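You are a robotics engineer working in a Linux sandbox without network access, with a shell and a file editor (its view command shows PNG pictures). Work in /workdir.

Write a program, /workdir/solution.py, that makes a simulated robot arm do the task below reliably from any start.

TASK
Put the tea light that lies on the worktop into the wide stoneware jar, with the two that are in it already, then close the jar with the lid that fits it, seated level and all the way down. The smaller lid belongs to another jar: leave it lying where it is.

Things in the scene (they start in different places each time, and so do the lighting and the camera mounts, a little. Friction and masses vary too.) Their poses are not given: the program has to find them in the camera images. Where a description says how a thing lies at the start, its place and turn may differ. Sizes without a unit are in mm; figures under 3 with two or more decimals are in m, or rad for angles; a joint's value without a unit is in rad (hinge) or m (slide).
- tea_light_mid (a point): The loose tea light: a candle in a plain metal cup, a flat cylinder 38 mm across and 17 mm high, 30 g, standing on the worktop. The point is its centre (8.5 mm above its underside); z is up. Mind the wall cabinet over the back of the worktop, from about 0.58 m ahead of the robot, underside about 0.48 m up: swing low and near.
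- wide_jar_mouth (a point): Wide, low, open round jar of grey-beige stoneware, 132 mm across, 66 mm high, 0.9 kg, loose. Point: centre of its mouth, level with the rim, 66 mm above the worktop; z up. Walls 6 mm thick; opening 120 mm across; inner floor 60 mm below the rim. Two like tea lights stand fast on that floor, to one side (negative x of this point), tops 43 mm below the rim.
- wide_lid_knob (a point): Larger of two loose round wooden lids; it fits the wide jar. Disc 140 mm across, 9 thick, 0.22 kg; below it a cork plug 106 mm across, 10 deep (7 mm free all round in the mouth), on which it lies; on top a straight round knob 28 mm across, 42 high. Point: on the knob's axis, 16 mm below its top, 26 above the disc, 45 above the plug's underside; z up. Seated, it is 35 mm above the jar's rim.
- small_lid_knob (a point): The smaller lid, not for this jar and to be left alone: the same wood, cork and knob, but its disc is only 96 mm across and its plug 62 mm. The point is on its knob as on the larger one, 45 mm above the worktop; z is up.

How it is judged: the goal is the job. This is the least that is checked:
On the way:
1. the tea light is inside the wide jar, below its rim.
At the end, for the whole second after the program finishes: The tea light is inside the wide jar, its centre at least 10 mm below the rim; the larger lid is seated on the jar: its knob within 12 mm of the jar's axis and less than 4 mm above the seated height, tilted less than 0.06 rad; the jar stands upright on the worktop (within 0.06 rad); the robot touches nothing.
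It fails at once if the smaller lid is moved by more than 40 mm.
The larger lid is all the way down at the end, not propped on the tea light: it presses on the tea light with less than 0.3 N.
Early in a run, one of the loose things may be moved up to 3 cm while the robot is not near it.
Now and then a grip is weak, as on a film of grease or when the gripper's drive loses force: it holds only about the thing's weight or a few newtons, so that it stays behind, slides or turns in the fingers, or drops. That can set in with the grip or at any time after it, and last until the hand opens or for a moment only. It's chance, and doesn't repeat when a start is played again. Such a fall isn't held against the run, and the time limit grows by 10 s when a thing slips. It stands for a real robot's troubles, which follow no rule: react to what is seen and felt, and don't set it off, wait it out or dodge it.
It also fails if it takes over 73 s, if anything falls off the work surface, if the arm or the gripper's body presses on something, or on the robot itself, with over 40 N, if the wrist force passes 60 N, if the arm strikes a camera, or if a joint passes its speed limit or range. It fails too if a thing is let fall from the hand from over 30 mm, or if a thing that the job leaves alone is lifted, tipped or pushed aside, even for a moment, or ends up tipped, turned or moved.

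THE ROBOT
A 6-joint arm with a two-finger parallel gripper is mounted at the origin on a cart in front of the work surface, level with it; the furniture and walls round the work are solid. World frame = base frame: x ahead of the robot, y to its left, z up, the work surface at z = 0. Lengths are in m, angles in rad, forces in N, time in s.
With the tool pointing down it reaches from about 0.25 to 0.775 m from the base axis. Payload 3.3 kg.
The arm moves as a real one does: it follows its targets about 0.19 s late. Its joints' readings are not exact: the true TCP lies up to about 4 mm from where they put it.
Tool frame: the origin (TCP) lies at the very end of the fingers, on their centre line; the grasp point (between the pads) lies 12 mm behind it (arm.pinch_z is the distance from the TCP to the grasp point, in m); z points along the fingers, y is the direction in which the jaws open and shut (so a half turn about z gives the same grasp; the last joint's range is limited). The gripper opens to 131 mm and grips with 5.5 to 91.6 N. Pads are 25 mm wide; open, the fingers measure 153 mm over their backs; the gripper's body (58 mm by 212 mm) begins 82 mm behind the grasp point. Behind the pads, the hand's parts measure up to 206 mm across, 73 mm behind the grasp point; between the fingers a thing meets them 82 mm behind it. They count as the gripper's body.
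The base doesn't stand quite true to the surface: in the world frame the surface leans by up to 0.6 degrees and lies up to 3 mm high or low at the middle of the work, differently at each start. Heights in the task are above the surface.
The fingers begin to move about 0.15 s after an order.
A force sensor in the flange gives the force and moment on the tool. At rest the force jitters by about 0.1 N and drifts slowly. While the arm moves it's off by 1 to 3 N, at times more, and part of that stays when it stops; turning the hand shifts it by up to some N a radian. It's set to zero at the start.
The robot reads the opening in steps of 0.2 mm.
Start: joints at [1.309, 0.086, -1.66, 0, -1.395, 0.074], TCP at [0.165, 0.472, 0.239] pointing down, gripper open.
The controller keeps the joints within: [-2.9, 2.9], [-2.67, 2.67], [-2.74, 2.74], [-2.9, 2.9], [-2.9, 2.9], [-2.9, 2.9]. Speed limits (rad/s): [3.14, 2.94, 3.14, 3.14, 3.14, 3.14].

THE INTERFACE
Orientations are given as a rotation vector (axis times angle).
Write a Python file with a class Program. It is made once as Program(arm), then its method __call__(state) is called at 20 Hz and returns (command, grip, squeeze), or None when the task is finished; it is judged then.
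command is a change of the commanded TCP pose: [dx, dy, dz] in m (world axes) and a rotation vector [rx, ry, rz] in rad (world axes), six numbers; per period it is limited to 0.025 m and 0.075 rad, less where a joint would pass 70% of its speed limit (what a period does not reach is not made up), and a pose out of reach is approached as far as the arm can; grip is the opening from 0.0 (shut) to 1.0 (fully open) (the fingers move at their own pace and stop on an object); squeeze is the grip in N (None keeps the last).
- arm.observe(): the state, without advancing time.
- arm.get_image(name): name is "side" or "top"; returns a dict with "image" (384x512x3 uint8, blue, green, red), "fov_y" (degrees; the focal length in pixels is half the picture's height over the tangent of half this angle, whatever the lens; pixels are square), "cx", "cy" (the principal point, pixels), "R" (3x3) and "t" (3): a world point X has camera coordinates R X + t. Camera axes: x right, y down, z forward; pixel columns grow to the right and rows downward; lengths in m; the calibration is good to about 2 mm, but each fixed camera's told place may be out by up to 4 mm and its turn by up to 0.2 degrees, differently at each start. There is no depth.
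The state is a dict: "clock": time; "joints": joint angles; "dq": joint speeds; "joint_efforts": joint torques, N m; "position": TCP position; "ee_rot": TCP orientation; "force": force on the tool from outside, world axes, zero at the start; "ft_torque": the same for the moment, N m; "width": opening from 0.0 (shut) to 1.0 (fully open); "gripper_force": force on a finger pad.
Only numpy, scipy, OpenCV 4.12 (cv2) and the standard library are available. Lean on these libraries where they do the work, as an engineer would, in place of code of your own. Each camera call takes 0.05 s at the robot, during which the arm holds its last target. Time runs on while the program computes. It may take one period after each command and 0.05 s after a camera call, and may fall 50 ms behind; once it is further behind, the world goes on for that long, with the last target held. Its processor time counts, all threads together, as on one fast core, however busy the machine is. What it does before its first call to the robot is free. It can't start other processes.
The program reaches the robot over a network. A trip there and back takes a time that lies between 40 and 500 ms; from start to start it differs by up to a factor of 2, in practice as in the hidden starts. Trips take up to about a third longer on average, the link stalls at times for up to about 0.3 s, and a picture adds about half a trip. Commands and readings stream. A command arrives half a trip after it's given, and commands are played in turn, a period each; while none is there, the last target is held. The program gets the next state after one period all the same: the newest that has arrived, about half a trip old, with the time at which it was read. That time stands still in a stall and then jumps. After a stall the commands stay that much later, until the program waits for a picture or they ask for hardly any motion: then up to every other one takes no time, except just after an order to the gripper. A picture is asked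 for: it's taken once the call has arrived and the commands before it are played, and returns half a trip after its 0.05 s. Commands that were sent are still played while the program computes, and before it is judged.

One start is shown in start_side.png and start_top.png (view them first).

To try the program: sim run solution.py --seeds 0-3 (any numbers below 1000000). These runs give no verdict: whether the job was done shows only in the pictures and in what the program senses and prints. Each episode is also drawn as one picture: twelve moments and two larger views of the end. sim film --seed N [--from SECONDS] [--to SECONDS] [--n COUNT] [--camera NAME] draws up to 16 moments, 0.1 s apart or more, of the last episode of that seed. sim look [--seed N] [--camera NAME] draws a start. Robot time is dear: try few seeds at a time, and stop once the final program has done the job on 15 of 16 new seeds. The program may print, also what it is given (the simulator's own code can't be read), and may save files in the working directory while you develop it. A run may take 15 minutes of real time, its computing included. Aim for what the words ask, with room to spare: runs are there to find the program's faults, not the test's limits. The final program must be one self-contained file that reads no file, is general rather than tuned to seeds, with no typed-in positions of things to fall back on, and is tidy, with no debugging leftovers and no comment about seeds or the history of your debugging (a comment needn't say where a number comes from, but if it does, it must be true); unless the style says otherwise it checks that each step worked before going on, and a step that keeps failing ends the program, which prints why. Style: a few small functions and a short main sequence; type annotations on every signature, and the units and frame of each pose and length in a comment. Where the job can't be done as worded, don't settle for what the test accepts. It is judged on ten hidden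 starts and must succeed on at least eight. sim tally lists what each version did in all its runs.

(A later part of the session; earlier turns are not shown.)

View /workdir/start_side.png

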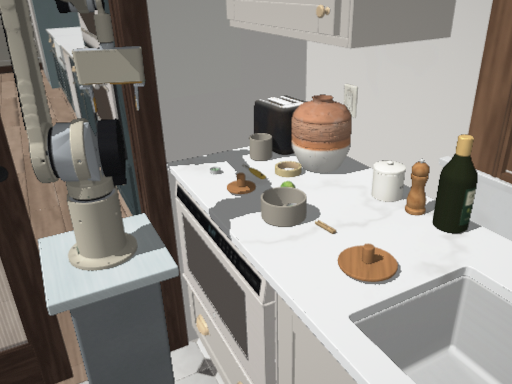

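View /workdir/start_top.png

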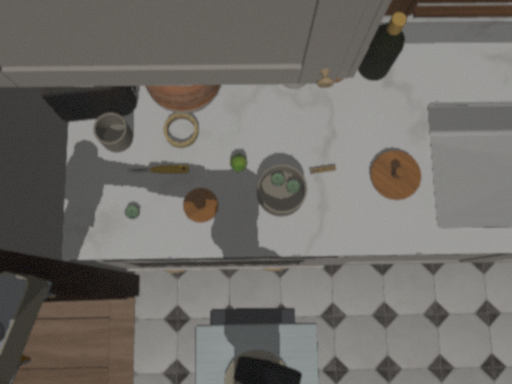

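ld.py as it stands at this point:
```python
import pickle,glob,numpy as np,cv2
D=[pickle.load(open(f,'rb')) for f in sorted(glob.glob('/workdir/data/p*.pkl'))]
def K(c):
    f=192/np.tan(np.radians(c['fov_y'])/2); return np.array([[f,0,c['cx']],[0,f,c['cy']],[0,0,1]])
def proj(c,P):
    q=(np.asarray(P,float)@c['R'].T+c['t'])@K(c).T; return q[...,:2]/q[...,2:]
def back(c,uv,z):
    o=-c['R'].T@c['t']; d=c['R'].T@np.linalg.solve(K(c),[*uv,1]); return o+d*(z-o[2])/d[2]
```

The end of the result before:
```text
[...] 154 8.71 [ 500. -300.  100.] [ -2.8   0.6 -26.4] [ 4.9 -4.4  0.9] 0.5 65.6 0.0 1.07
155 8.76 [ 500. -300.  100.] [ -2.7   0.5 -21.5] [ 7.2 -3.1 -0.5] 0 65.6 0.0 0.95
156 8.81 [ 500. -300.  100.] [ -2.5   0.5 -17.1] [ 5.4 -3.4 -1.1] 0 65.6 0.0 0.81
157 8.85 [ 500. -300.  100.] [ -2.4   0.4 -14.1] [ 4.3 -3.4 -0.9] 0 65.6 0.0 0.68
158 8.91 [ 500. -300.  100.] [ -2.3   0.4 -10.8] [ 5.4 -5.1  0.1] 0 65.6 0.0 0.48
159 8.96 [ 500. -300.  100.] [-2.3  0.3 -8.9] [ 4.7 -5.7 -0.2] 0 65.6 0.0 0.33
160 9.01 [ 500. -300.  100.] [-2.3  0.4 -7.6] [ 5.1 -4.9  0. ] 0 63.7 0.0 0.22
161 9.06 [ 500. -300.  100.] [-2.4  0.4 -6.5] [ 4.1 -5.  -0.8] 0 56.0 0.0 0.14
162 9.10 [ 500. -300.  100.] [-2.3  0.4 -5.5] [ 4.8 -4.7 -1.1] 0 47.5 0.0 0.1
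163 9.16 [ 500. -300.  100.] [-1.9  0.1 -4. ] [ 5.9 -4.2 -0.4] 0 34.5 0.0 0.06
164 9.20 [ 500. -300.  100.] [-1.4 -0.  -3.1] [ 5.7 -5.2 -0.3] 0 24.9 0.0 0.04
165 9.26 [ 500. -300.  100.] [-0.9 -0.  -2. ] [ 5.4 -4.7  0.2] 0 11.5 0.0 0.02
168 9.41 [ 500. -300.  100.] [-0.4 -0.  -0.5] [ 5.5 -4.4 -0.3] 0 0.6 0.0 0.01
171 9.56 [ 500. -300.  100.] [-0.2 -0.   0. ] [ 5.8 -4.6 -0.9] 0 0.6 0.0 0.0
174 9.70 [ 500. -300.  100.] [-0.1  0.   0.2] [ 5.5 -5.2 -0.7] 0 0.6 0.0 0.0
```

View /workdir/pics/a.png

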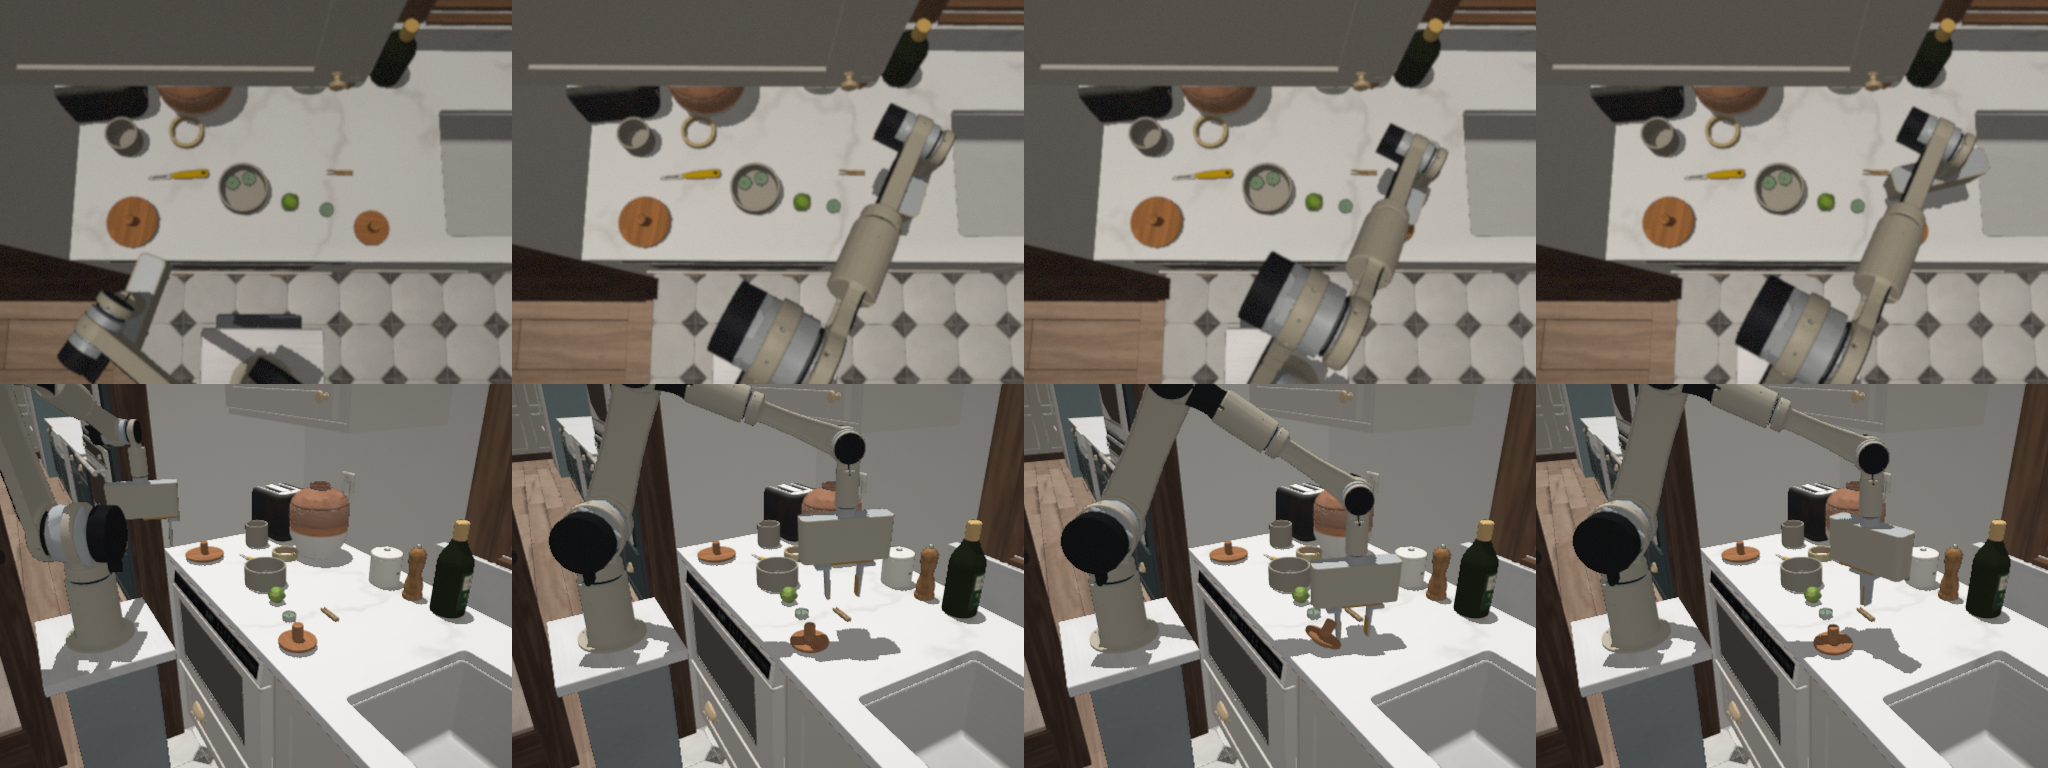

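```bash
cd /workdir; python3 -c "
from ld import *
L,I=pickle.load(open('data/exp.pkl','rb'))
st,top,side=I[1]
def tri(a,b):
  A=[];B=[]
  for c,u in((top,a),(side,b)):
    o=-c['R'].T@c['t'];d=c['R'].T@np.linalg.solve(K(c),[*u,1]);d/=np.linalg.norm(d);M=np.eye(3)-np.outer(d,d);A.append(M);B.append(M@o)
  return np.linalg.lstsq(np.vstack(A),np.hstack(B),rcond=None)[0].round(3)
print('near cap',tri((948-512,152),(337,64)),'knob',tri((849-512,80),(322,12)))
for z in(.40,.43,.46,.48):print(z,proj(side,[.5,-.3,z]).round(),proj(top,[.5,-.3,z]).round())
print(back(top,(878-512,125),.43),back(top,(895-512,106),.43),back(top,(300,86),.48))
cv2.imwrite('pics/a.png',cv2.resize(np.hstack([top['image'][:200,260:460],side['image'][:200,200:400]]),None,fx=4,fy=4,interpolation=cv2.INTER_CUBIC))
"
```

View /workdir/pics/a.png

```text
near cap [ 0.492 -0.313  0.467] knob [ 0.591 -0.118  0.558]
0.4 [335.  95.] [417. 159.]
0.43 [336.  81.] [422. 154.]
0.46 [337.  66.] [427. 150.]
0.48 [337.  56.] [431. 146.]
[ 0.55856041 -0.19478847  0.43      ] [ 0.59775192 -0.22956924  0.43      ] [ 0.61672565 -0.06305704  0.48      ]
```

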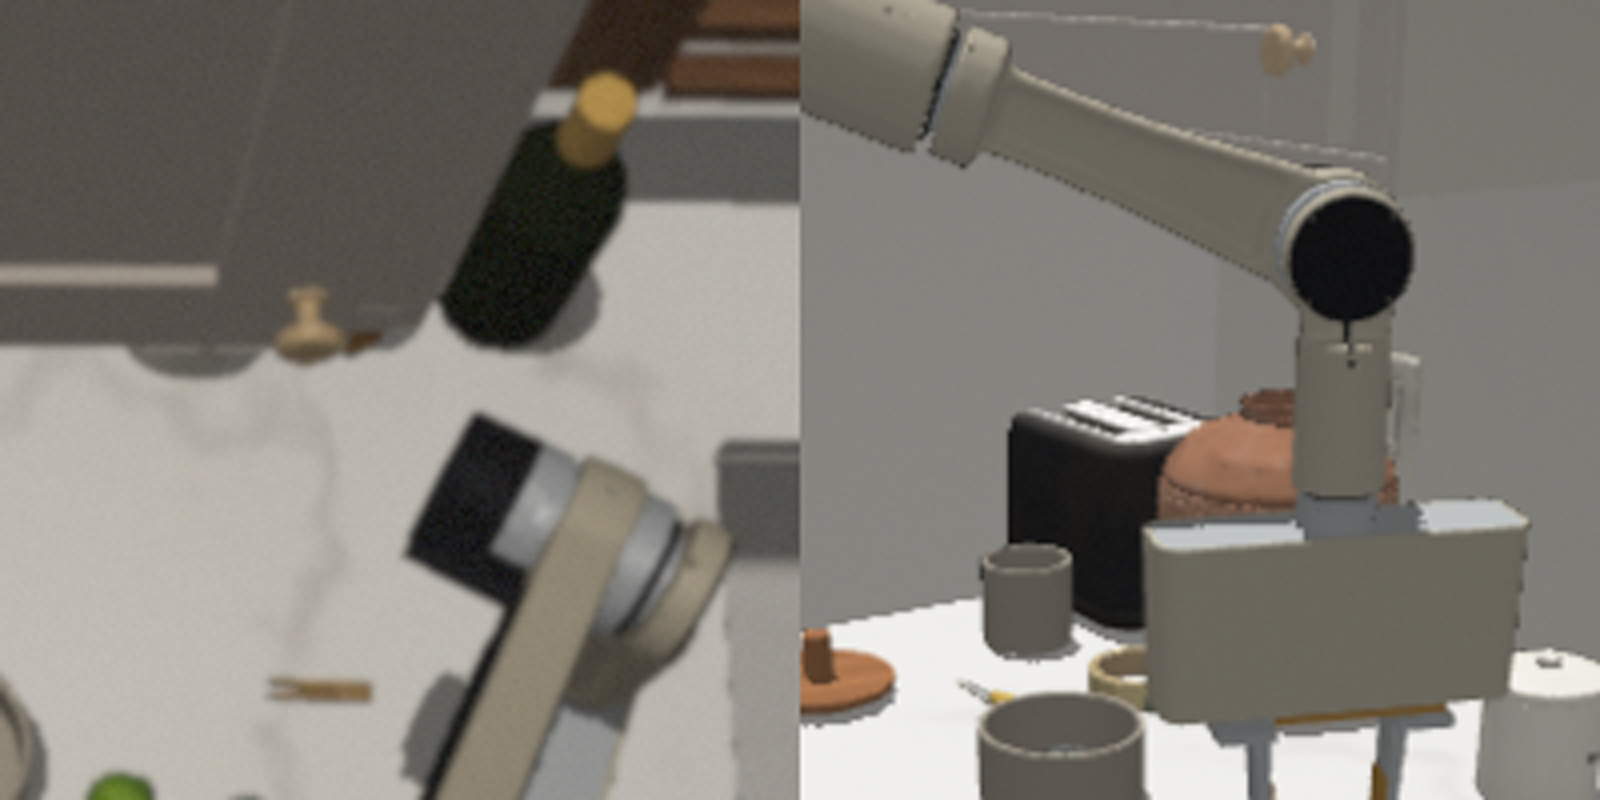

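```bash
cd /workdir; python3 -c "
from ld import *
d=D[0];top,side=d['top'],d['side']
A=[];B=[]
for c,u in((top,(123.2,131)),(side,(259.4,137.2))):
    o=-c['R'].T@c['t'];d=c['R'].T@np.linalg.solve(K(c),[*u,1]);d/=np.linalg.norm(d);M=np.eye(3)-np.outer(d,d);A.append(M);B.append(M@o)
print('cup',np.linalg.lstsq(np.vstack(A),np.hstack(B),rcond=None)[0].round(3))"
cat > solution.py <<'E'
"""Put the loose tea light into the wide jar and close the jar with its lid.

Lengths are in m, angles in rad, forces in N and times in s. Positions are in the
world (base) frame, z up from the worktop, unless a comment says otherwise. The tool
always points down; "yaw" is the heading of its x axis, and the jaws work across it.

After each try at a step the arm parks and both cameras check what came of it.
"""
from __future__ import annotations

from dataclasses import dataclass
from itertools import permutations
from typing import Any, Generator

import cv2
import numpy as np
from scipy import ndimage, optimize
from scipy.spatial.transform import Rotation

Array = np.ndarray
Steps = Generator[Array, None, Any]  # yields one TCP command per period

# Sizes of the things, m.
LIGHT_R, LIGHT_H, WAX_R = 0.019, 0.017, 0.017
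JAR_R, MOUTH_R, JAR_H, JAR_FLOOR = 0.066, 0.060, 0.066, 0.006
LID_R, SMALL_LID_R, KNOB_R, KNOB_H = 0.070, 0.048, 0.014, 0.042
LYING_Z, SEATED_Z = 0.019, 0.075  # top of the lid's disc, on the worktop and on the jar
# The disc's outline in a picture: its radius, and its depth below the disc's top on either side.
OUTLINE_R, OUTLINE_FAR, OUTLINE_NEAR = 0.069, 0.002, 0.006

# The hand, m in the tool frame.
FULL_OPENING, FINGER_THICK, PAD_HALF = 0.131, 0.011, 0.0125
HAND_CORNERS = np.array([[0.029, 0.106], [-0.029, 0.106], [0.029, -0.106], [-0.029, -0.106]])
PICK_OPENING, RELEASE_OPENING = 0.066, 0.048

# Room for the arm, world, m.
HAND_LIMIT = np.array([0.66, 0.505])  # largest x and y of the hand's body: back row and left wall
LOW_Z = 0.086  # TCP height that clears the things, with the wrist still below the wall cabinet
HIGH_X = 0.525  # largest TCP x at which the wrist stays in front of the cabinet when higher
PARK, PARK_YAW = np.array([0.21, 0.26, 0.135]), 1.15  # TCP pose that hides nothing from the cameras

PERIOD = 0.05
TRAVEL_SPEED, CARRY_SPEED, LIFT_SPEED, TOUCH_SPEED = 0.40, 0.25, 0.15, 0.012  # m/s
TURN_SPEED = 1.2  # rad/s
TOUCH_FORCE = 2.5
TOUCH_LEAD = 0.004  # how far the target may run ahead of the TCP while feeling for a contact, m
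TRIES = 4

# The part of the worktop that is searched, as a grid of world (x, y), m.
CELL = 0.002
GRID = np.stack(np.meshgrid(np.arange(0.32, 0.70, CELL), np.arange(-0.50, 0.52, CELL),
                            indexing="ij"), axis=-1)
UP = np.array([0.0, 0.0, 1.0])
ANGLES = np.linspace(0.0, 2 * np.pi, 64, endpoint=False)
RING = np.stack([np.cos(ANGLES), np.sin(ANGLES), 0 * ANGLES], axis=-1)  # level unit vectors
YAWS = ANGLES[:32]  # a half turn covers every grasp


class Failure(Exception):
    """The job cannot go on; the message says why."""


class Mishap(Exception):
    """One try at a step went wrong; the message says how."""


# ---------------------------------------------------------------- seeing

def at_height(xy: Array, z: float) -> Array:
    """World points (..., 3) at height z over the world points xy (..., 2 or 3), m."""
    return np.concatenate([xy[..., :2], np.full(xy.shape[:-1] + (1,), z)], axis=-1)


def apart(a: Array, b: Array) -> Array:
    """Level distance between world points (..., 2 or 3), m."""
    return np.hypot(a[..., 0] - b[..., 0], a[..., 1] - b[..., 1])


def sample(layer: Array, pixels: Array) -> Array:
    """Values of an image layer at pixels (..., 2), given as (column, row)."""
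    return ndimage.map_coordinates(layer, [pixels[..., 1], pixels[..., 0]], order=1, mode="nearest")


class View:
    """A calibrated picture, split into colour layers relative to the white worktop."""

    def __init__(self, shot: dict[str, Any], shift: Array | float = 0.0) -> None:
        """shift (world, m) corrects the camera's told place."""
        image = shot["image"].astype(np.float32)
        focal = image.shape[0] / 2 / np.tan(np.radians(shot["fov_y"]) / 2)  # pixels
        lens = np.array([[focal, 0, shot["cx"]], [0, focal, shot["cy"]], [0, 0, 1]])
        self.matrix = lens @ shot["R"]
        self.eye = shift - shot["R"].T @ shot["t"]  # the camera's place, world, m
        spots = self.project(at_height(GRID[::8, ::8], 0.0))
        blue, green, red = (c / float(np.percentile(sample(c, spots), 65)) for c in cv2.split(image))
        total = blue + green + red + 0.05
        self.bright = total / 3
        self.warm = (red - green) / total
        self.yellow = (green - blue) / total
        self.wood = np.clip((self.warm - 0.03) / 0.08, 0, 1)
        self.wax = np.clip(-self.warm / 0.04, 0, 1) * np.clip((0.19 - self.yellow) / 0.04, 0, 1)

    def project(self, points: Array) -> Array:
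        """Pixels (..., 2) of world points (..., 3), m."""
        rays = (points - self.eye) @ self.matrix.T
        return rays[..., :2] / rays[..., 2:]

    def plan(self, layer: Array, z: float) -> Array:
        """A layer redrawn on GRID, for things at height z, m."""
        pixels = self.project(at_height(GRID, z)).astype(np.float32)
        return cv2.remap(layer, pixels, None, cv2.INTER_LINEAR)

    def slide(self, point: Array, z: float) -> Array:
        """The world point at height z on the line of sight through a world point, m."""
        return self.eye + (point - self.eye) * (z - self.eye[2]) / (point[2] - self.eye[2])


def find_discs(plan: Array, radius: float, least: float) -> list[Array]:
    """World (x, y), m, of the patches of this radius, m, that score over least; the best first."""
    half = round((radius + 0.008) / CELL)
    reach = np.hypot(*np.mgrid[-half:half + 1, -half:half + 1]) * CELL
    inside, around = reach < radius, (reach >= radius) & (reach <= half * CELL)
    kernel = inside / inside.sum() - 0.5 * around / around.sum()
    score = cv2.filter2D(plan, -1, kernel, borderType=cv2.BORDER_CONSTANT)
    found = []
    while score.max() > least:
        found.append(GRID[np.unravel_index(score.argmax(), score.shape)])
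        score[apart(GRID, found[-1]) < 1.6 * radius] = 0.0
    return found


def jar_score(view: View, mouths: Array) -> Array:
    """How well the jar's edges match the picture for each of the world points mouths (n, 3), m."""
    near = RING @ (view.eye - mouths.mean(axis=0)) > 0  # where the outer wall faces the camera
    # Arcs as (radius, depth below the rim, where, weight: positive if it gets brighter outward).
    arcs = ((MOUTH_R, 0.0, ~near, 1.0), (JAR_R, 0.0, ~near, 0.5),
            (JAR_R, 0.0, near, -1.0), (JAR_R, JAR_H, near, 0.5))
    score = np.zeros(len(mouths))
    for radius, depth, where, weight in arcs:
        centres = mouths[:, None] - depth * UP
        inner, outer = (sample(view.bright, view.project(centres + r * RING[where]))
                        for r in (radius - 0.002, radius + 0.002))
        score += weight * np.tanh((outer - inner) / 0.15).mean(axis=1)
    return score / 3


def fit_jar(view: View, guess: Array, span: float) -> tuple[Array, float]:
    """The jar's mouth (world, m) within span, m, of a guess, and how well it matches."""
    for half, step in ((span, 0.002), (0.002, 0.0005)):
        ticks = np.arange(-half, half + step / 2, step)
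        mouths = at_height(guess[:2] + np.stack(np.meshgrid(ticks, ticks), -1).reshape(-1, 2), JAR_H)
        score = jar_score(view, mouths)
        guess = mouths[score.argmax()]
    return guess, float(score.max())


def find_jar(top: View, lights: list[Array]) -> Array:
    """The jar's mouth (world, m): the rim round a pair of the tea lights at world (x, y), m."""
    fits = [fit_jar(top, (a + b) / 2 + 0.03 * (a - b)[::-1] * [1, -1] / apart(a, b), 0.012)
            for a, b in permutations(lights, 2) if apart(a, b) < 0.06]
    mouth, score = max(fits, key=lambda fit: fit[1], default=(None, 0.0))
    if score < 0.3:
        raise Failure("the jar with its two tea lights is not to be seen")
    return mouth


def lid_outline(view: View, pose: Array) -> tuple[Array, Array]:
    """Pixels round the lid's disc, and their outward normals.

    pose is the centre of the disc's top (world, m) and its tilts about world x and y, rad.
    """
    turn = Rotation.from_rotvec([pose[3], pose[4], 0.0]).as_matrix()
    spokes = RING @ turn.T
    edge = pose[:3] + OUTLINE_R * spokes
    depth = np.where(np.sum(spokes * (view.eye - edge), axis=1) > 0, OUTLINE_NEAR, OUTLINE_FAR)
    pixels = view.project(edge)
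    along = np.roll(pixels, -1, axis=0) - np.roll(pixels, 1, axis=0)
    normals = along[:, ::-1] * [-1, 1] / np.linalg.norm(along, axis=1, keepdims=True)
    return view.project(edge - depth[:, None] * turn[:, 2]), normals


def lid_edges(view: View, pose: Array, reach: float) -> tuple[Array, Array, Array]:
    """Where the wood ends within reach (pixels) of the lid's outline: pixels, normals, weights."""
    pixels, normals = lid_outline(view, pose)
    ticks = np.arange(-reach, reach + 0.1, 0.25)
    profiles = sample(view.wood, pixels[:, None] + ticks[:, None] * normals[:, None])
    fall = np.maximum(-np.diff(profiles, axis=1), 0.0)
    shift = fall @ (ticks[1:] - 0.125) / (fall.sum(axis=1) + 1e-6)
    weights = np.clip(profiles[:, 0] - profiles[:, -1], 0.0, 1.0)
    return pixels + shift[:, None] * normals, normals, weights


def lid_match(view: View, pose: Array) -> float:
    """The share of the lid's outline (see lid_outline) that the picture bears out."""
    return float(lid_edges(view, pose, 2.0)[2].mean())


def fit_lid(views: list[View], guess: Array) -> Array:
    """The lid's pose (see lid_outline) near a guess that best fits the pictures."""
    def misfit(pose: Array) -> Array:
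        gaps = [weights * np.sum((lid_outline(view, pose)[0] - pixels) * normals, axis=1)
                for view, (pixels, normals, weights) in zip(views, edges)]
        return np.concatenate(gaps + [0.5 * (pose - guess) / slack])

    slack = np.array([0.01, 0.01, 0.01, 0.1, 0.1])
    pose = guess
    for reach in (6.0, 3.0, 2.0):
        edges = [lid_edges(view, pose, reach) for view in views]
        pose = optimize.least_squares(misfit, pose, x_scale=slack, loss="soft_l1", f_scale=0.5,
                                      max_nfev=6).x
    return pose


def find_lid(top: View, side: View) -> Array:
    """The larger lid's pose (see lid_outline), whatever it lies on."""
    discs = find_discs(top.plan(top.wood, LYING_Z), LID_R, 0.65)
    if not discs:
        raise Failure("the larger lid is not to be seen")
    lying = at_height(discs[0], LYING_Z)
    poses = [np.r_[top.slide(lying, z), 0.0, 0.0] for z in np.arange(LYING_Z, 0.095, 0.004)]
    # A lid that the side camera hardly sees lies low behind something.
    best = max(poses, key=lambda pose: max(lid_match(side, pose), 0.25))
    return fit_lid([top, side], best)


@dataclass
class Scene:
    """What is known from the last look."""

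    top: View
    side_shift: Array  # makes the side camera agree with the top one at the jar; world, m
    jar: Array  # centre of the mouth, world, m
    lid: Array  # pose of the larger lid, see lid_outline
    lights: list[Array]  # every tea light that shows its wax, world (x, y), m

    def lights_in_jar(self) -> list[Array]:
        return [light for light in self.lights if apart(light, self.jar) < MOUTH_R]

    def lid_seated(self) -> bool:
        return bool(apart(self.lid, self.jar) < 0.012 and abs(self.lid[2] - SEATED_Z) < 0.006
                    and np.hypot(*self.lid[3:]) < 0.045)


def read_scene(arm: Any, last: Scene | None) -> Scene:
    """Look through both cameras. A jar that the lid covers is taken to be where it last was."""
    top, side_shot = View(arm.get_image("top")), arm.get_image("side")
    lights = find_discs(top.plan(top.wax, 0.02), WAX_R, 0.35)
    if last is not None:
        lid = find_lid(top, View(side_shot, last.side_shift))
        if apart(lid, last.jar) < LID_R + MOUTH_R and lid[2] > 2 * LYING_Z:
            return Scene(top, last.side_shift, last.jar, lid, lights)
    jar = find_jar(top, lights)
    side_shift = jar - fit_jar(View(side_shot), jar, 0.024)[0]
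    return Scene(top, side_shift, jar, find_lid(top, View(side_shot, side_shift)), lights)


def find_loose_light(scene: Scene, first: Scene) -> Array | None:
    """World (x, y), m, of the tea light that is to go into the jar; None if it is in there."""
    if len(scene.lights_in_jar()) > 2:
        return None
    for light in scene.lights:
        if apart(light, scene.jar) > JAR_R:
            return light
    raise Failure("the loose tea light is not to be seen")


# ---------------------------------------------------------------- planning

def tool_points(points: Array, yaws: Array) -> Array:
    """World offsets (yaws, points, 2) from the TCP of level tool-frame points (n, 2), m."""
    turned = np.exp(1j * yaws)[:, None] * (points[:, 0] + 1j * points[:, 1])
    return np.stack([turned.real, turned.imag], axis=-1)


def finger_points(opening: float) -> Array:
    """Tool-frame (x, y), m, of points round both fingertips at this opening, m."""
    return np.array([(x, side * (opening / 2 + y)) for side in (-1, 1)
                     for x in (-PAD_HALF, 0.0, PAD_HALF) for y in (0.0, FINGER_THICK)])


def hand_room(xy: Array) -> Array:
    """Room, m, round the hand's body with the TCP at world xy (..., 2), m, for each of YAWS."""
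    return (HAND_LIMIT - xy[..., None, :] - tool_points(HAND_CORNERS, YAWS).max(axis=1)).min(axis=-1)


def plan_place(scene: Scene) -> tuple[Array, float]:
    """World (x, y), m, and yaw that leave the tea light and the fingers most room in the jar."""
    spots = GRID[::2, ::2][apart(GRID[::2, ::2], scene.jar) < 0.035]
    fingers = spots[:, None, None] + tool_points(finger_points(RELEASE_OPENING), YAWS)
    room = np.minimum(MOUTH_R - apart(fingers, scene.jar).max(axis=2), hand_room(spots) + 0.005)
    for light in scene.lights_in_jar():
        room = np.minimum(room, apart(fingers, light).min(axis=2) - LIGHT_R)
        room = np.minimum(room, apart(spots, light)[:, None] - 2 * LIGHT_R)
    spot, yaw = np.unravel_index(room.argmax(), room.shape)
    return spots[spot], float(YAWS[yaw])


def plan_pick(scene: Scene, light: Array, wanted: float) -> float:
    """A yaw, near the wanted one, that keeps the hand off the things round world (x, y) light, m."""
    top = scene.top
    warm, yellow, bright = (cv2.blur(top.plan(layer, 0.01), (3, 3))
                            for layer in (top.warm, top.yellow, top.bright))
    coloured = (np.abs(warm) > 0.03) | (yellow > 0.06)
    thin_and_dark = cv2.morphologyEx(bright, cv2.MORPH_BLACKHAT, np.ones((7, 7))) > 0.15
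    taken = (coloured & (apart(GRID, light) > LIGHT_R + 0.004)
             | thin_and_dark & (apart(GRID, light) > LIGHT_R + 0.014)
             | (apart(GRID, scene.jar) < JAR_R))
    fingers = light + tool_points(finger_points(PICK_OPENING), YAWS)
    gaps = sample(ndimage.distance_transform_edt(~taken) * CELL, (fingers - GRID[0, 0])[..., ::-1] / CELL)
    room = np.minimum(np.minimum(gaps.min(axis=1), hand_room(light) + 0.01), 0.025)
    return float(YAWS[np.argmax(room - 0.004 * np.abs(np.sin(YAWS - wanted)))])


# ---------------------------------------------------------------- moving

class Robot:
    """The arm's latest state and commanded pose, and the motions built on them."""

    def __init__(self, arm: Any) -> None:
        self.arm = arm
        self.state: dict[str, Any] = arm.observe()
        self.target = np.array(self.state["position"])  # commanded TCP, world, m
        x_axis = Rotation.from_rotvec(self.state["ee_rot"]).apply([1.0, 0.0, 0.0])
        self.yaw = float(np.arctan2(x_axis[1], x_axis[0]))
        self.opening = FULL_OPENING  # commanded, m
        self.squeeze = 15.0
        self.held = 0.0  # width of the thing in the hand, m; 0 without one

    def width(self) -> float:
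        """The measured opening, m."""
        return self.state["width"] * FULL_OPENING

    def step(self, shift: Array, turn: float = 0.0) -> Steps:
        """One period: shift the target (world, m) and turn it, unless what was held is gone."""
        if self.width() < 0.4 * self.held:
            self.held = 0.0
            raise Mishap("it slipped out of the fingers")
        self.target = self.target + shift
        self.yaw += turn
        yield np.r_[shift, 0.0, 0.0, turn]

    def move(self, goal: Array, speed: float, yaw: float | None = None) -> Steps:
        """Lead the TCP straight to goal (world, m) at speed, m/s, turning to yaw or its opposite."""
        turn = 0.0
        if yaw is not None:
            bearing = np.arctan2(goal[1], goal[0])  # the last joint's range is centred on it
            turn = min((option - self.yaw for option in yaw + np.pi * np.arange(-2, 3)
                        if abs(option - bearing) < 2.4), key=abs)
        shift = goal - self.target
        periods = max(np.linalg.norm(shift) / speed, abs(turn) / TURN_SPEED) / PERIOD
        shares = np.convolve(np.ones(int(periods) + 1), np.ones(5))  # ramps at both ends
        for share in shares / shares.sum():
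            yield from self.step(share * shift, share * turn)

    def settle(self, within: float = 0.003) -> Steps:
        """Wait until the TCP is within this distance, m, of its target."""
        for _ in range(60):
            if np.linalg.norm(self.state["position"] - self.target) < within:
                return
            yield from self.step(np.zeros(3))
        raise Failure("the arm does not reach its target")

    def rise(self, z: float) -> Steps:
        """Go straight up to height z, m, and wait until nearly there."""
        yield from self.move(at_height(self.target, z), LIFT_SPEED)
        yield from self.settle(0.015)

    def feel_down(self, lowest: float, back_off: float) -> Steps:
        """Creep down to height lowest, m, or back off, m, from a contact; tell if there was one."""
        yield from self.settle()
        forces = []
        for _ in range(4):
            yield from self.step(np.zeros(3))
            forces.append(self.state["force"][2])
        free = np.median(forces)
        for _ in range(200):
            z = self.state["position"][2]
            if self.state["force"][2] - free > TOUCH_FORCE:
                yield from self.step((z + back_off - self.target[2]) * UP)
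                return True
            if z < lowest + 0.002:
                return False
            goal = max(self.target[2] - TOUCH_SPEED * PERIOD, z - TOUCH_LEAD, lowest)
            yield from self.step(min(goal - self.target[2], 0.0) * UP)
        raise Failure("the arm does not go down")

    def work_fingers(self, opening: float) -> Steps:
        """Order an opening, m, and wait until the fingers have moved and stopped."""
        self.opening, self.held = opening, 0.0
        widths = [self.width()]
        for _ in range(40):
            yield from self.step(np.zeros(3))
            widths.append(self.width())
            if abs(widths[-1] - widths[0]) > 0.003 and np.ptp(widths[-4:]) < 0.0005:
                return

    def grasp(self, least: float, most: float, squeeze: float) -> Steps:
        """Close on a thing whose width, m, lies between least and most."""
        self.squeeze = squeeze
        yield from self.work_fingers(0.0)
        if not least < self.width() < most:
            raise Mishap(f"the fingers closed to {self.width() * 1000:.0f} mm")
        self.held = self.width()


# ---------------------------------------------------------------- the job

def survey(robot: Robot, last: Scene | None) -> Steps:
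    """Park the arm and return the scene."""
    yield from robot.move(PARK, TRAVEL_SPEED, PARK_YAW)
    yield from robot.settle(0.02)
    return read_scene(robot.arm, last)


def pick_light(robot: Robot, light: Array, yaw: float) -> Steps:
    """Grip the tea light at world (x, y), m, with the fingertips just off the worktop."""
    robot.opening = PICK_OPENING
    yield from robot.move(at_height(light, LOW_Z), TRAVEL_SPEED, yaw)
    yield from robot.settle(0.012)
    yield from robot.move(at_height(light, LIGHT_H + 0.011), LIFT_SPEED)
    if not (yield from robot.feel_down(-0.015, 0.003)):
        raise Mishap("the fingers did not find the worktop")
    yield from robot.grasp(LIGHT_H - 0.003, 2 * LIGHT_R + 0.006, 15.0)


def place_light(robot: Robot, scene: Scene, spot: Array, yaw: float) -> Steps:
    """Stand the held tea light on the jar's floor at world (x, y) spot, m."""
    floor = robot.target[2] + JAR_FLOOR  # TCP height at which it will stand, m
    yield from robot.rise(LOW_Z)
    yield from robot.move(at_height(spot, LOW_Z), CARRY_SPEED, yaw)
    yield from robot.settle(0.006)
    jar, score = fit_jar(View(robot.arm.get_image("side"), scene.side_shift), scene.jar, 0.034)
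    if score > 0.25 and apart(jar, scene.jar) > 0.005:
        scene.jar, spot = jar, spot + (jar - scene.jar)[:2]
        yield from robot.move(at_height(spot, LOW_Z), LIFT_SPEED)
        yield from robot.settle()
    yield from robot.move(at_height(spot, floor + LIGHT_H + 0.008), LIFT_SPEED)
    if not (yield from robot.feel_down(floor - 0.02, 0.0005)):
        raise Mishap("it did not meet the jar's floor")


def move_light(robot: Robot, scene: Scene, light: Array) -> Steps:
    """One try at putting the tea light at world (x, y), m, into the jar."""
    spot, yaw = plan_place(scene)
    try:
        yield from pick_light(robot, light, plan_pick(scene, light, yaw))
        yield from place_light(robot, scene, spot, yaw)
    except Mishap as mishap:
        print(f"tea light: {mishap}")
    yield from robot.work_fingers(RELEASE_OPENING)
    yield from robot.rise(LOW_Z)


def gate(xy: Array, z: float) -> tuple[Array, float]:
    """A TCP point at height z near world xy, clear of the cabinet, and the opening there, m.

    With this opening the fingers pass the knob on the way between the point and xy.
    """
    back = np.clip(xy[0] - HIGH_X, 0.0, 0.03) if z > LOW_Z + 0.01 else 0.0
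    return np.array([xy[0] - back, xy[1], z]), PICK_OPENING + 2 * back


def pick_lid(robot: Robot, lid: Array, yaw: float) -> Steps:
    """Grip the knob of the lid at this pose (see lid_outline), low down."""
    knob = lid[:3] + Rotation.from_rotvec([lid[3], lid[4], 0.0]).apply(KNOB_H / 2 * UP)
    above, robot.opening = gate(knob, max(LOW_Z, lid[2] + KNOB_H + 0.016))
    yield from robot.move(above, TRAVEL_SPEED, yaw)
    yield from robot.settle(0.012)
    rim = lid[2] + np.hypot(*lid[3:]) * robot.opening / 2  # highest wood under the fingers, m
    yield from robot.move(at_height(knob, rim + 0.02), LIFT_SPEED)
    yield from robot.feel_down(rim + 0.008, 0.004)
    yield from robot.grasp(2 * KNOB_R - 0.004, 2 * KNOB_R + 0.008, 50.0)


def place_lid(robot: Robot, scene: Scene) -> Steps:
    """Carry the held lid over the jar, line it up by the side camera and lower it home."""
    seat = robot.target[2] + SEATED_Z - scene.lid[2]  # TCP height at which it will sit, m
    lift = np.interp(max(scene.lid[0], scene.jar[0]), [HIGH_X, HIGH_X + 0.03], [0.035, 0.022])
    yield from robot.rise(seat + lift)
    yield from robot.move(at_height(scene.jar, seat + lift), CARRY_SPEED)
    yield from robot.settle(0.002)
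    side = View(robot.arm.get_image("side"), scene.side_shift)
    lid = fit_lid([side], np.r_[at_height(scene.jar, SEATED_Z + lift), 0.0, 0.0])
    if lid_match(side, lid) > 0.3:
        across = np.cross(scene.jar - side.eye, UP)  # the level direction that this camera sees well
        across /= np.linalg.norm(across)
        yield from robot.move(robot.target + across * (across @ (scene.jar - lid[:3])), LIFT_SPEED)
    if not (yield from robot.feel_down(seat - 0.02, 0.0)):
        raise Mishap("it did not meet the jar")


def move_lid(robot: Robot, scene: Scene) -> Steps:
    """One try at seating the lid on the jar."""
    try:
        yield from pick_lid(robot, scene.lid, PARK_YAW)
        yield from place_lid(robot, scene)
    except Mishap as mishap:
        print(f"lid: {mishap}")
    above, opening = gate(robot.target, PARK[2])
    yield from robot.work_fingers(opening)
    yield from robot.move(above, LIFT_SPEED)
    yield from robot.settle(0.008)


def job(robot: Robot) -> Steps:
    """The main sequence."""
    scene = first = yield from survey(robot, None)
    tries = 0
    while (light := find_loose_light(scene, first)) is not None:
        if (tries := tries + 1) > TRIES:
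            raise Failure(f"the tea light is not in the jar after {TRIES} tries")
        yield from move_light(robot, scene, light)
        scene = yield from survey(robot, scene)
    tries = 0
    while not scene.lid_seated():
        if (tries := tries + 1) > TRIES:
            raise Failure(f"the lid is not seated after {TRIES} tries")
        yield from move_lid(robot, scene)
        scene = yield from survey(robot, scene)
    print("done: the tea light is in the jar and the lid is seated")


class Program:
    """Plays the job, one command per call."""

    def __init__(self, arm: Any) -> None:
        self.robot = Robot(arm)
        self.steps = job(self.robot)

    def __call__(self, state: dict[str, Any]) -> tuple[Array, float, float] | None:
        self.robot.state = state
        try:
            command = next(self.steps, None)
        except Failure as failure:
            print(f"stopped: {failure}")
            return None
        if command is None:
            return None
        return command, self.robot.opening / FULL_OPENING, self.robot.squeeze
E
cat > devtail.py <<'E'

# ---- development logging
import pickle, time
np.set_printoptions(suppress=True, linewidth=200, precision=1)
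_P=Program; _rs=read_scene; _fd=Robot.feel_down; _fl=fit_lid; _fj=fit_jar
G={}
def read_scene(arm,last):
    s=_rs(arm,last)
    print('t%.1f jar'%G['r'].state['clock'],s.jar[:2]*1e3,'shift',s.side_shift[:2]*1e3,'lid',s.lid*1e3,'off',(s.lid[:2]-s.jar[:2])*1e3,'lights',[(l*1e3).round().astype(int).tolist() for l in s.lights]);return s
def _fd2(self,lo,b):
    r=yield from _fd(self,lo,b)
    print('  t%.1f feel'%self.state['clock'],r,self.state['position']*1e3,'lowest %.1f'%(lo*1e3),'yaw %.2f'%self.yaw,'w %.1f'%(self.width()*1e3));return r
Robot.feel_down=_fd2
def fit_lid(v,g):
    p=_fl(v,g)
    if len(v)==1:print('  hover lid',(p-g)*1e3,'match %.2f'%lid_match(v[0],p))
    return p
def fit_jar(v,g,s):
    r=_fj(v,g,s)
    if s>.03:print('  hover jar',(r[0]-g)[:2]*1e3,'%.2f'%r[1])
    return r
class _Arm:
    def __init__(s,a):s.a=a;s.im=[]
    def observe(s):return s.a.observe()
    def get_image(s,n):
        i=s.a.get_image(n);s.im.append((n,G['r'].state['clock'],i));return i
class Program(_P):
    def __init__(s,arm):
        s.a=_Arm(arm);super().__init__(s.a);G['r']=s.robot;s.log=[]
    def __call__(s,st):
        if 'hook' in G: G['hook'](s.robot)
        r=super().__call__(st);s.log.append((st,s.robot.target.copy(),s.robot.opening))
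        if r is None:
            f='/workdir/data/r%d.pkl'%(time.time_ns()//10**6%10**9);pickle.dump((s.log,s.a.im),open(f,'wb'));print(f)
        return r
E
cat solution.py devtail.py > dev.py; sim run dev.py --seeds 0-2
```

```text
cup [0.647 0.346 0.066]
seed 0: ran (33.54 s, 0.12 s of it while the program computed)
  peaks (forces smoothed over 0.04 s; joint_speed as a share of its limit): {'wrist_N': 33.07, 'joint_speed': 0.38}
  printed:
    t1.0 jar [520.5  53.4] shift [7. 1.] lid [432.7 351.7  22.4   7.2   8.9] off [-87.8 298.3] lights [[554, 38], [468, -172], [542, 84]]
      t6.8 feel True [ 468.1 -171.8    2.9] lowest -15.0 yaw 0.29 w 66.0
      hover jar [-3.  1.] 0.19
      t13.6 feel True [504.1  48.3   9.9] lowest -8.1 yaw 0.29 w 37.1
    t16.4 jar [518.6  58.1] shift [ 5.5 -0.5] lid [432.5 351.9  21.5   8.5   9. ] off [-86.  293.8] lights [[506, 50], [552, 44], [540, 88]]
      t20.0 feel False [432.9 351.9  31.8] lowest 30.0 yaw 1.15 w 66.0
      hover lid [  9.7   4.5  -3.4  34.1 -18.3] match 0.87
      t28.7 feel True [513.3  61.4  84.5] lowest 63.4 yaw 1.15 w 27.0
    t31.7 jar [518.6  58.1] shift [ 5.5 -0.5] lid [516.8  56.9  76.1  17.6 -13.6] off [-1.7 -1.2] lights []
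    done: the tea light is in the jar and the lid is seated
    /workdir/data/r217230528.pkl
seed 1: ran (34.33 s, 0.12 s of it while the program computed)
  peaks (forces smoothed over 0.04 s; joint_speed as a share of its limit): {'wrist_N': 31.75, 'joint_speed': 0.56}
  printed:
    t1.0 jar [428.  322.5] shift [-4.5 12. ] lid [460.2 -67.   19.3   9.6   9.3] off [  32.2 -389.5] lights [[442, -188], [442, 290], [464, 328]]
      t6.8 feel True [ 442.1 -187.8    1.4] lowest -15.0 yaw 1.87 w 66.0
      hover jar [-0.5  1. ] 0.28
      t14.8 feel True [412.1 332.3   7.4] lowest -9.5 yaw 2.65 w 36.8
    t17.8 jar [426.2 318.4] shift [-5.  11.5] lid [460.2 -67.   18.9  10.2   8.7] off [  34.  -385.4] lights [[442, 286], [416, 330], [462, 326]]
      t21.9 feel False [460.5 -66.9  29.1] lowest 27.4 yaw 1.15 w 66.0
      hover lid [ 3.7 18.7 -8.7 21.3 -1. ] match 0.89
      t30.1 feel True [429.1 317.7  84.1] lowest 63.4 yaw 1.15 w 27.0
    t32.6 jar [426.2 318.4] shift [-5.  11.5] lid [426.4 318.7  74.9  25.    0.8] off [0.2 0.3] lights []
    done: the tea light is in the jar and the lid is seated
    /workdir/data/r217230572.pkl
seed 2: ran (36.1 s, 0.1 s of it while the program computed)
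  peaks (forces smoothed over 0.04 s; joint_speed as a share of its limit): {'wrist_N': 38.52, 'joint_speed': 0.37}
  printed:
    t1.0 jar [472.1 110.8] shift [ 2.5 -8. ] lid [ 493.7 -106.6   17.4   20.9   -0.9] off [  21.6 -217.4] lights [[470, 146], [506, 118], [390, 286]]
      t6.5 feel True [390.1 286.2   2.2] lowest -15.0 yaw 0.88 w 66.0
      hover jar [11.  28.5] 0.40
      t15.0 feel True [471.1 124.7   7.2] lowest -8.7 yaw 0.88 w 36.9
    t17.8 jar [478.1 141.3] shift [ 2.5 -8.5] lid [ 493.8 -106.6   17.2   21.    -1.3] off [  15.7 -248. ] lights [[472, 124], [514, 148], [478, 176]]
      t22.6 feel False [ 493.8 -106.9   27.6] lowest 25.9 yaw 1.15 w 66.0
      hover lid [  8.1   0.4   0.9  33.6 -31.4] match 0.89
      t31.4 feel True [471.6 144.7  83.9] lowest 63.7 yaw 1.15 w 27.0
    t34.2 jar [478.1 141.3] shift [ 2.5 -8.5] lid [477.2 143.2  76.3  26.7 -15.4] off [-0.9  1.9] lights []
    done: the tea light is in the jar and the lid is seated
    /workdir/data/r217231076.pkl
seed 0 drawn, picture: /workdir/pics/film_20_0.png
seed 1 drawn, picture: /workdir/pics/film_20_1.png
seed 2 drawn, picture: /workdir/pics/film_20_2.png
3 run
```

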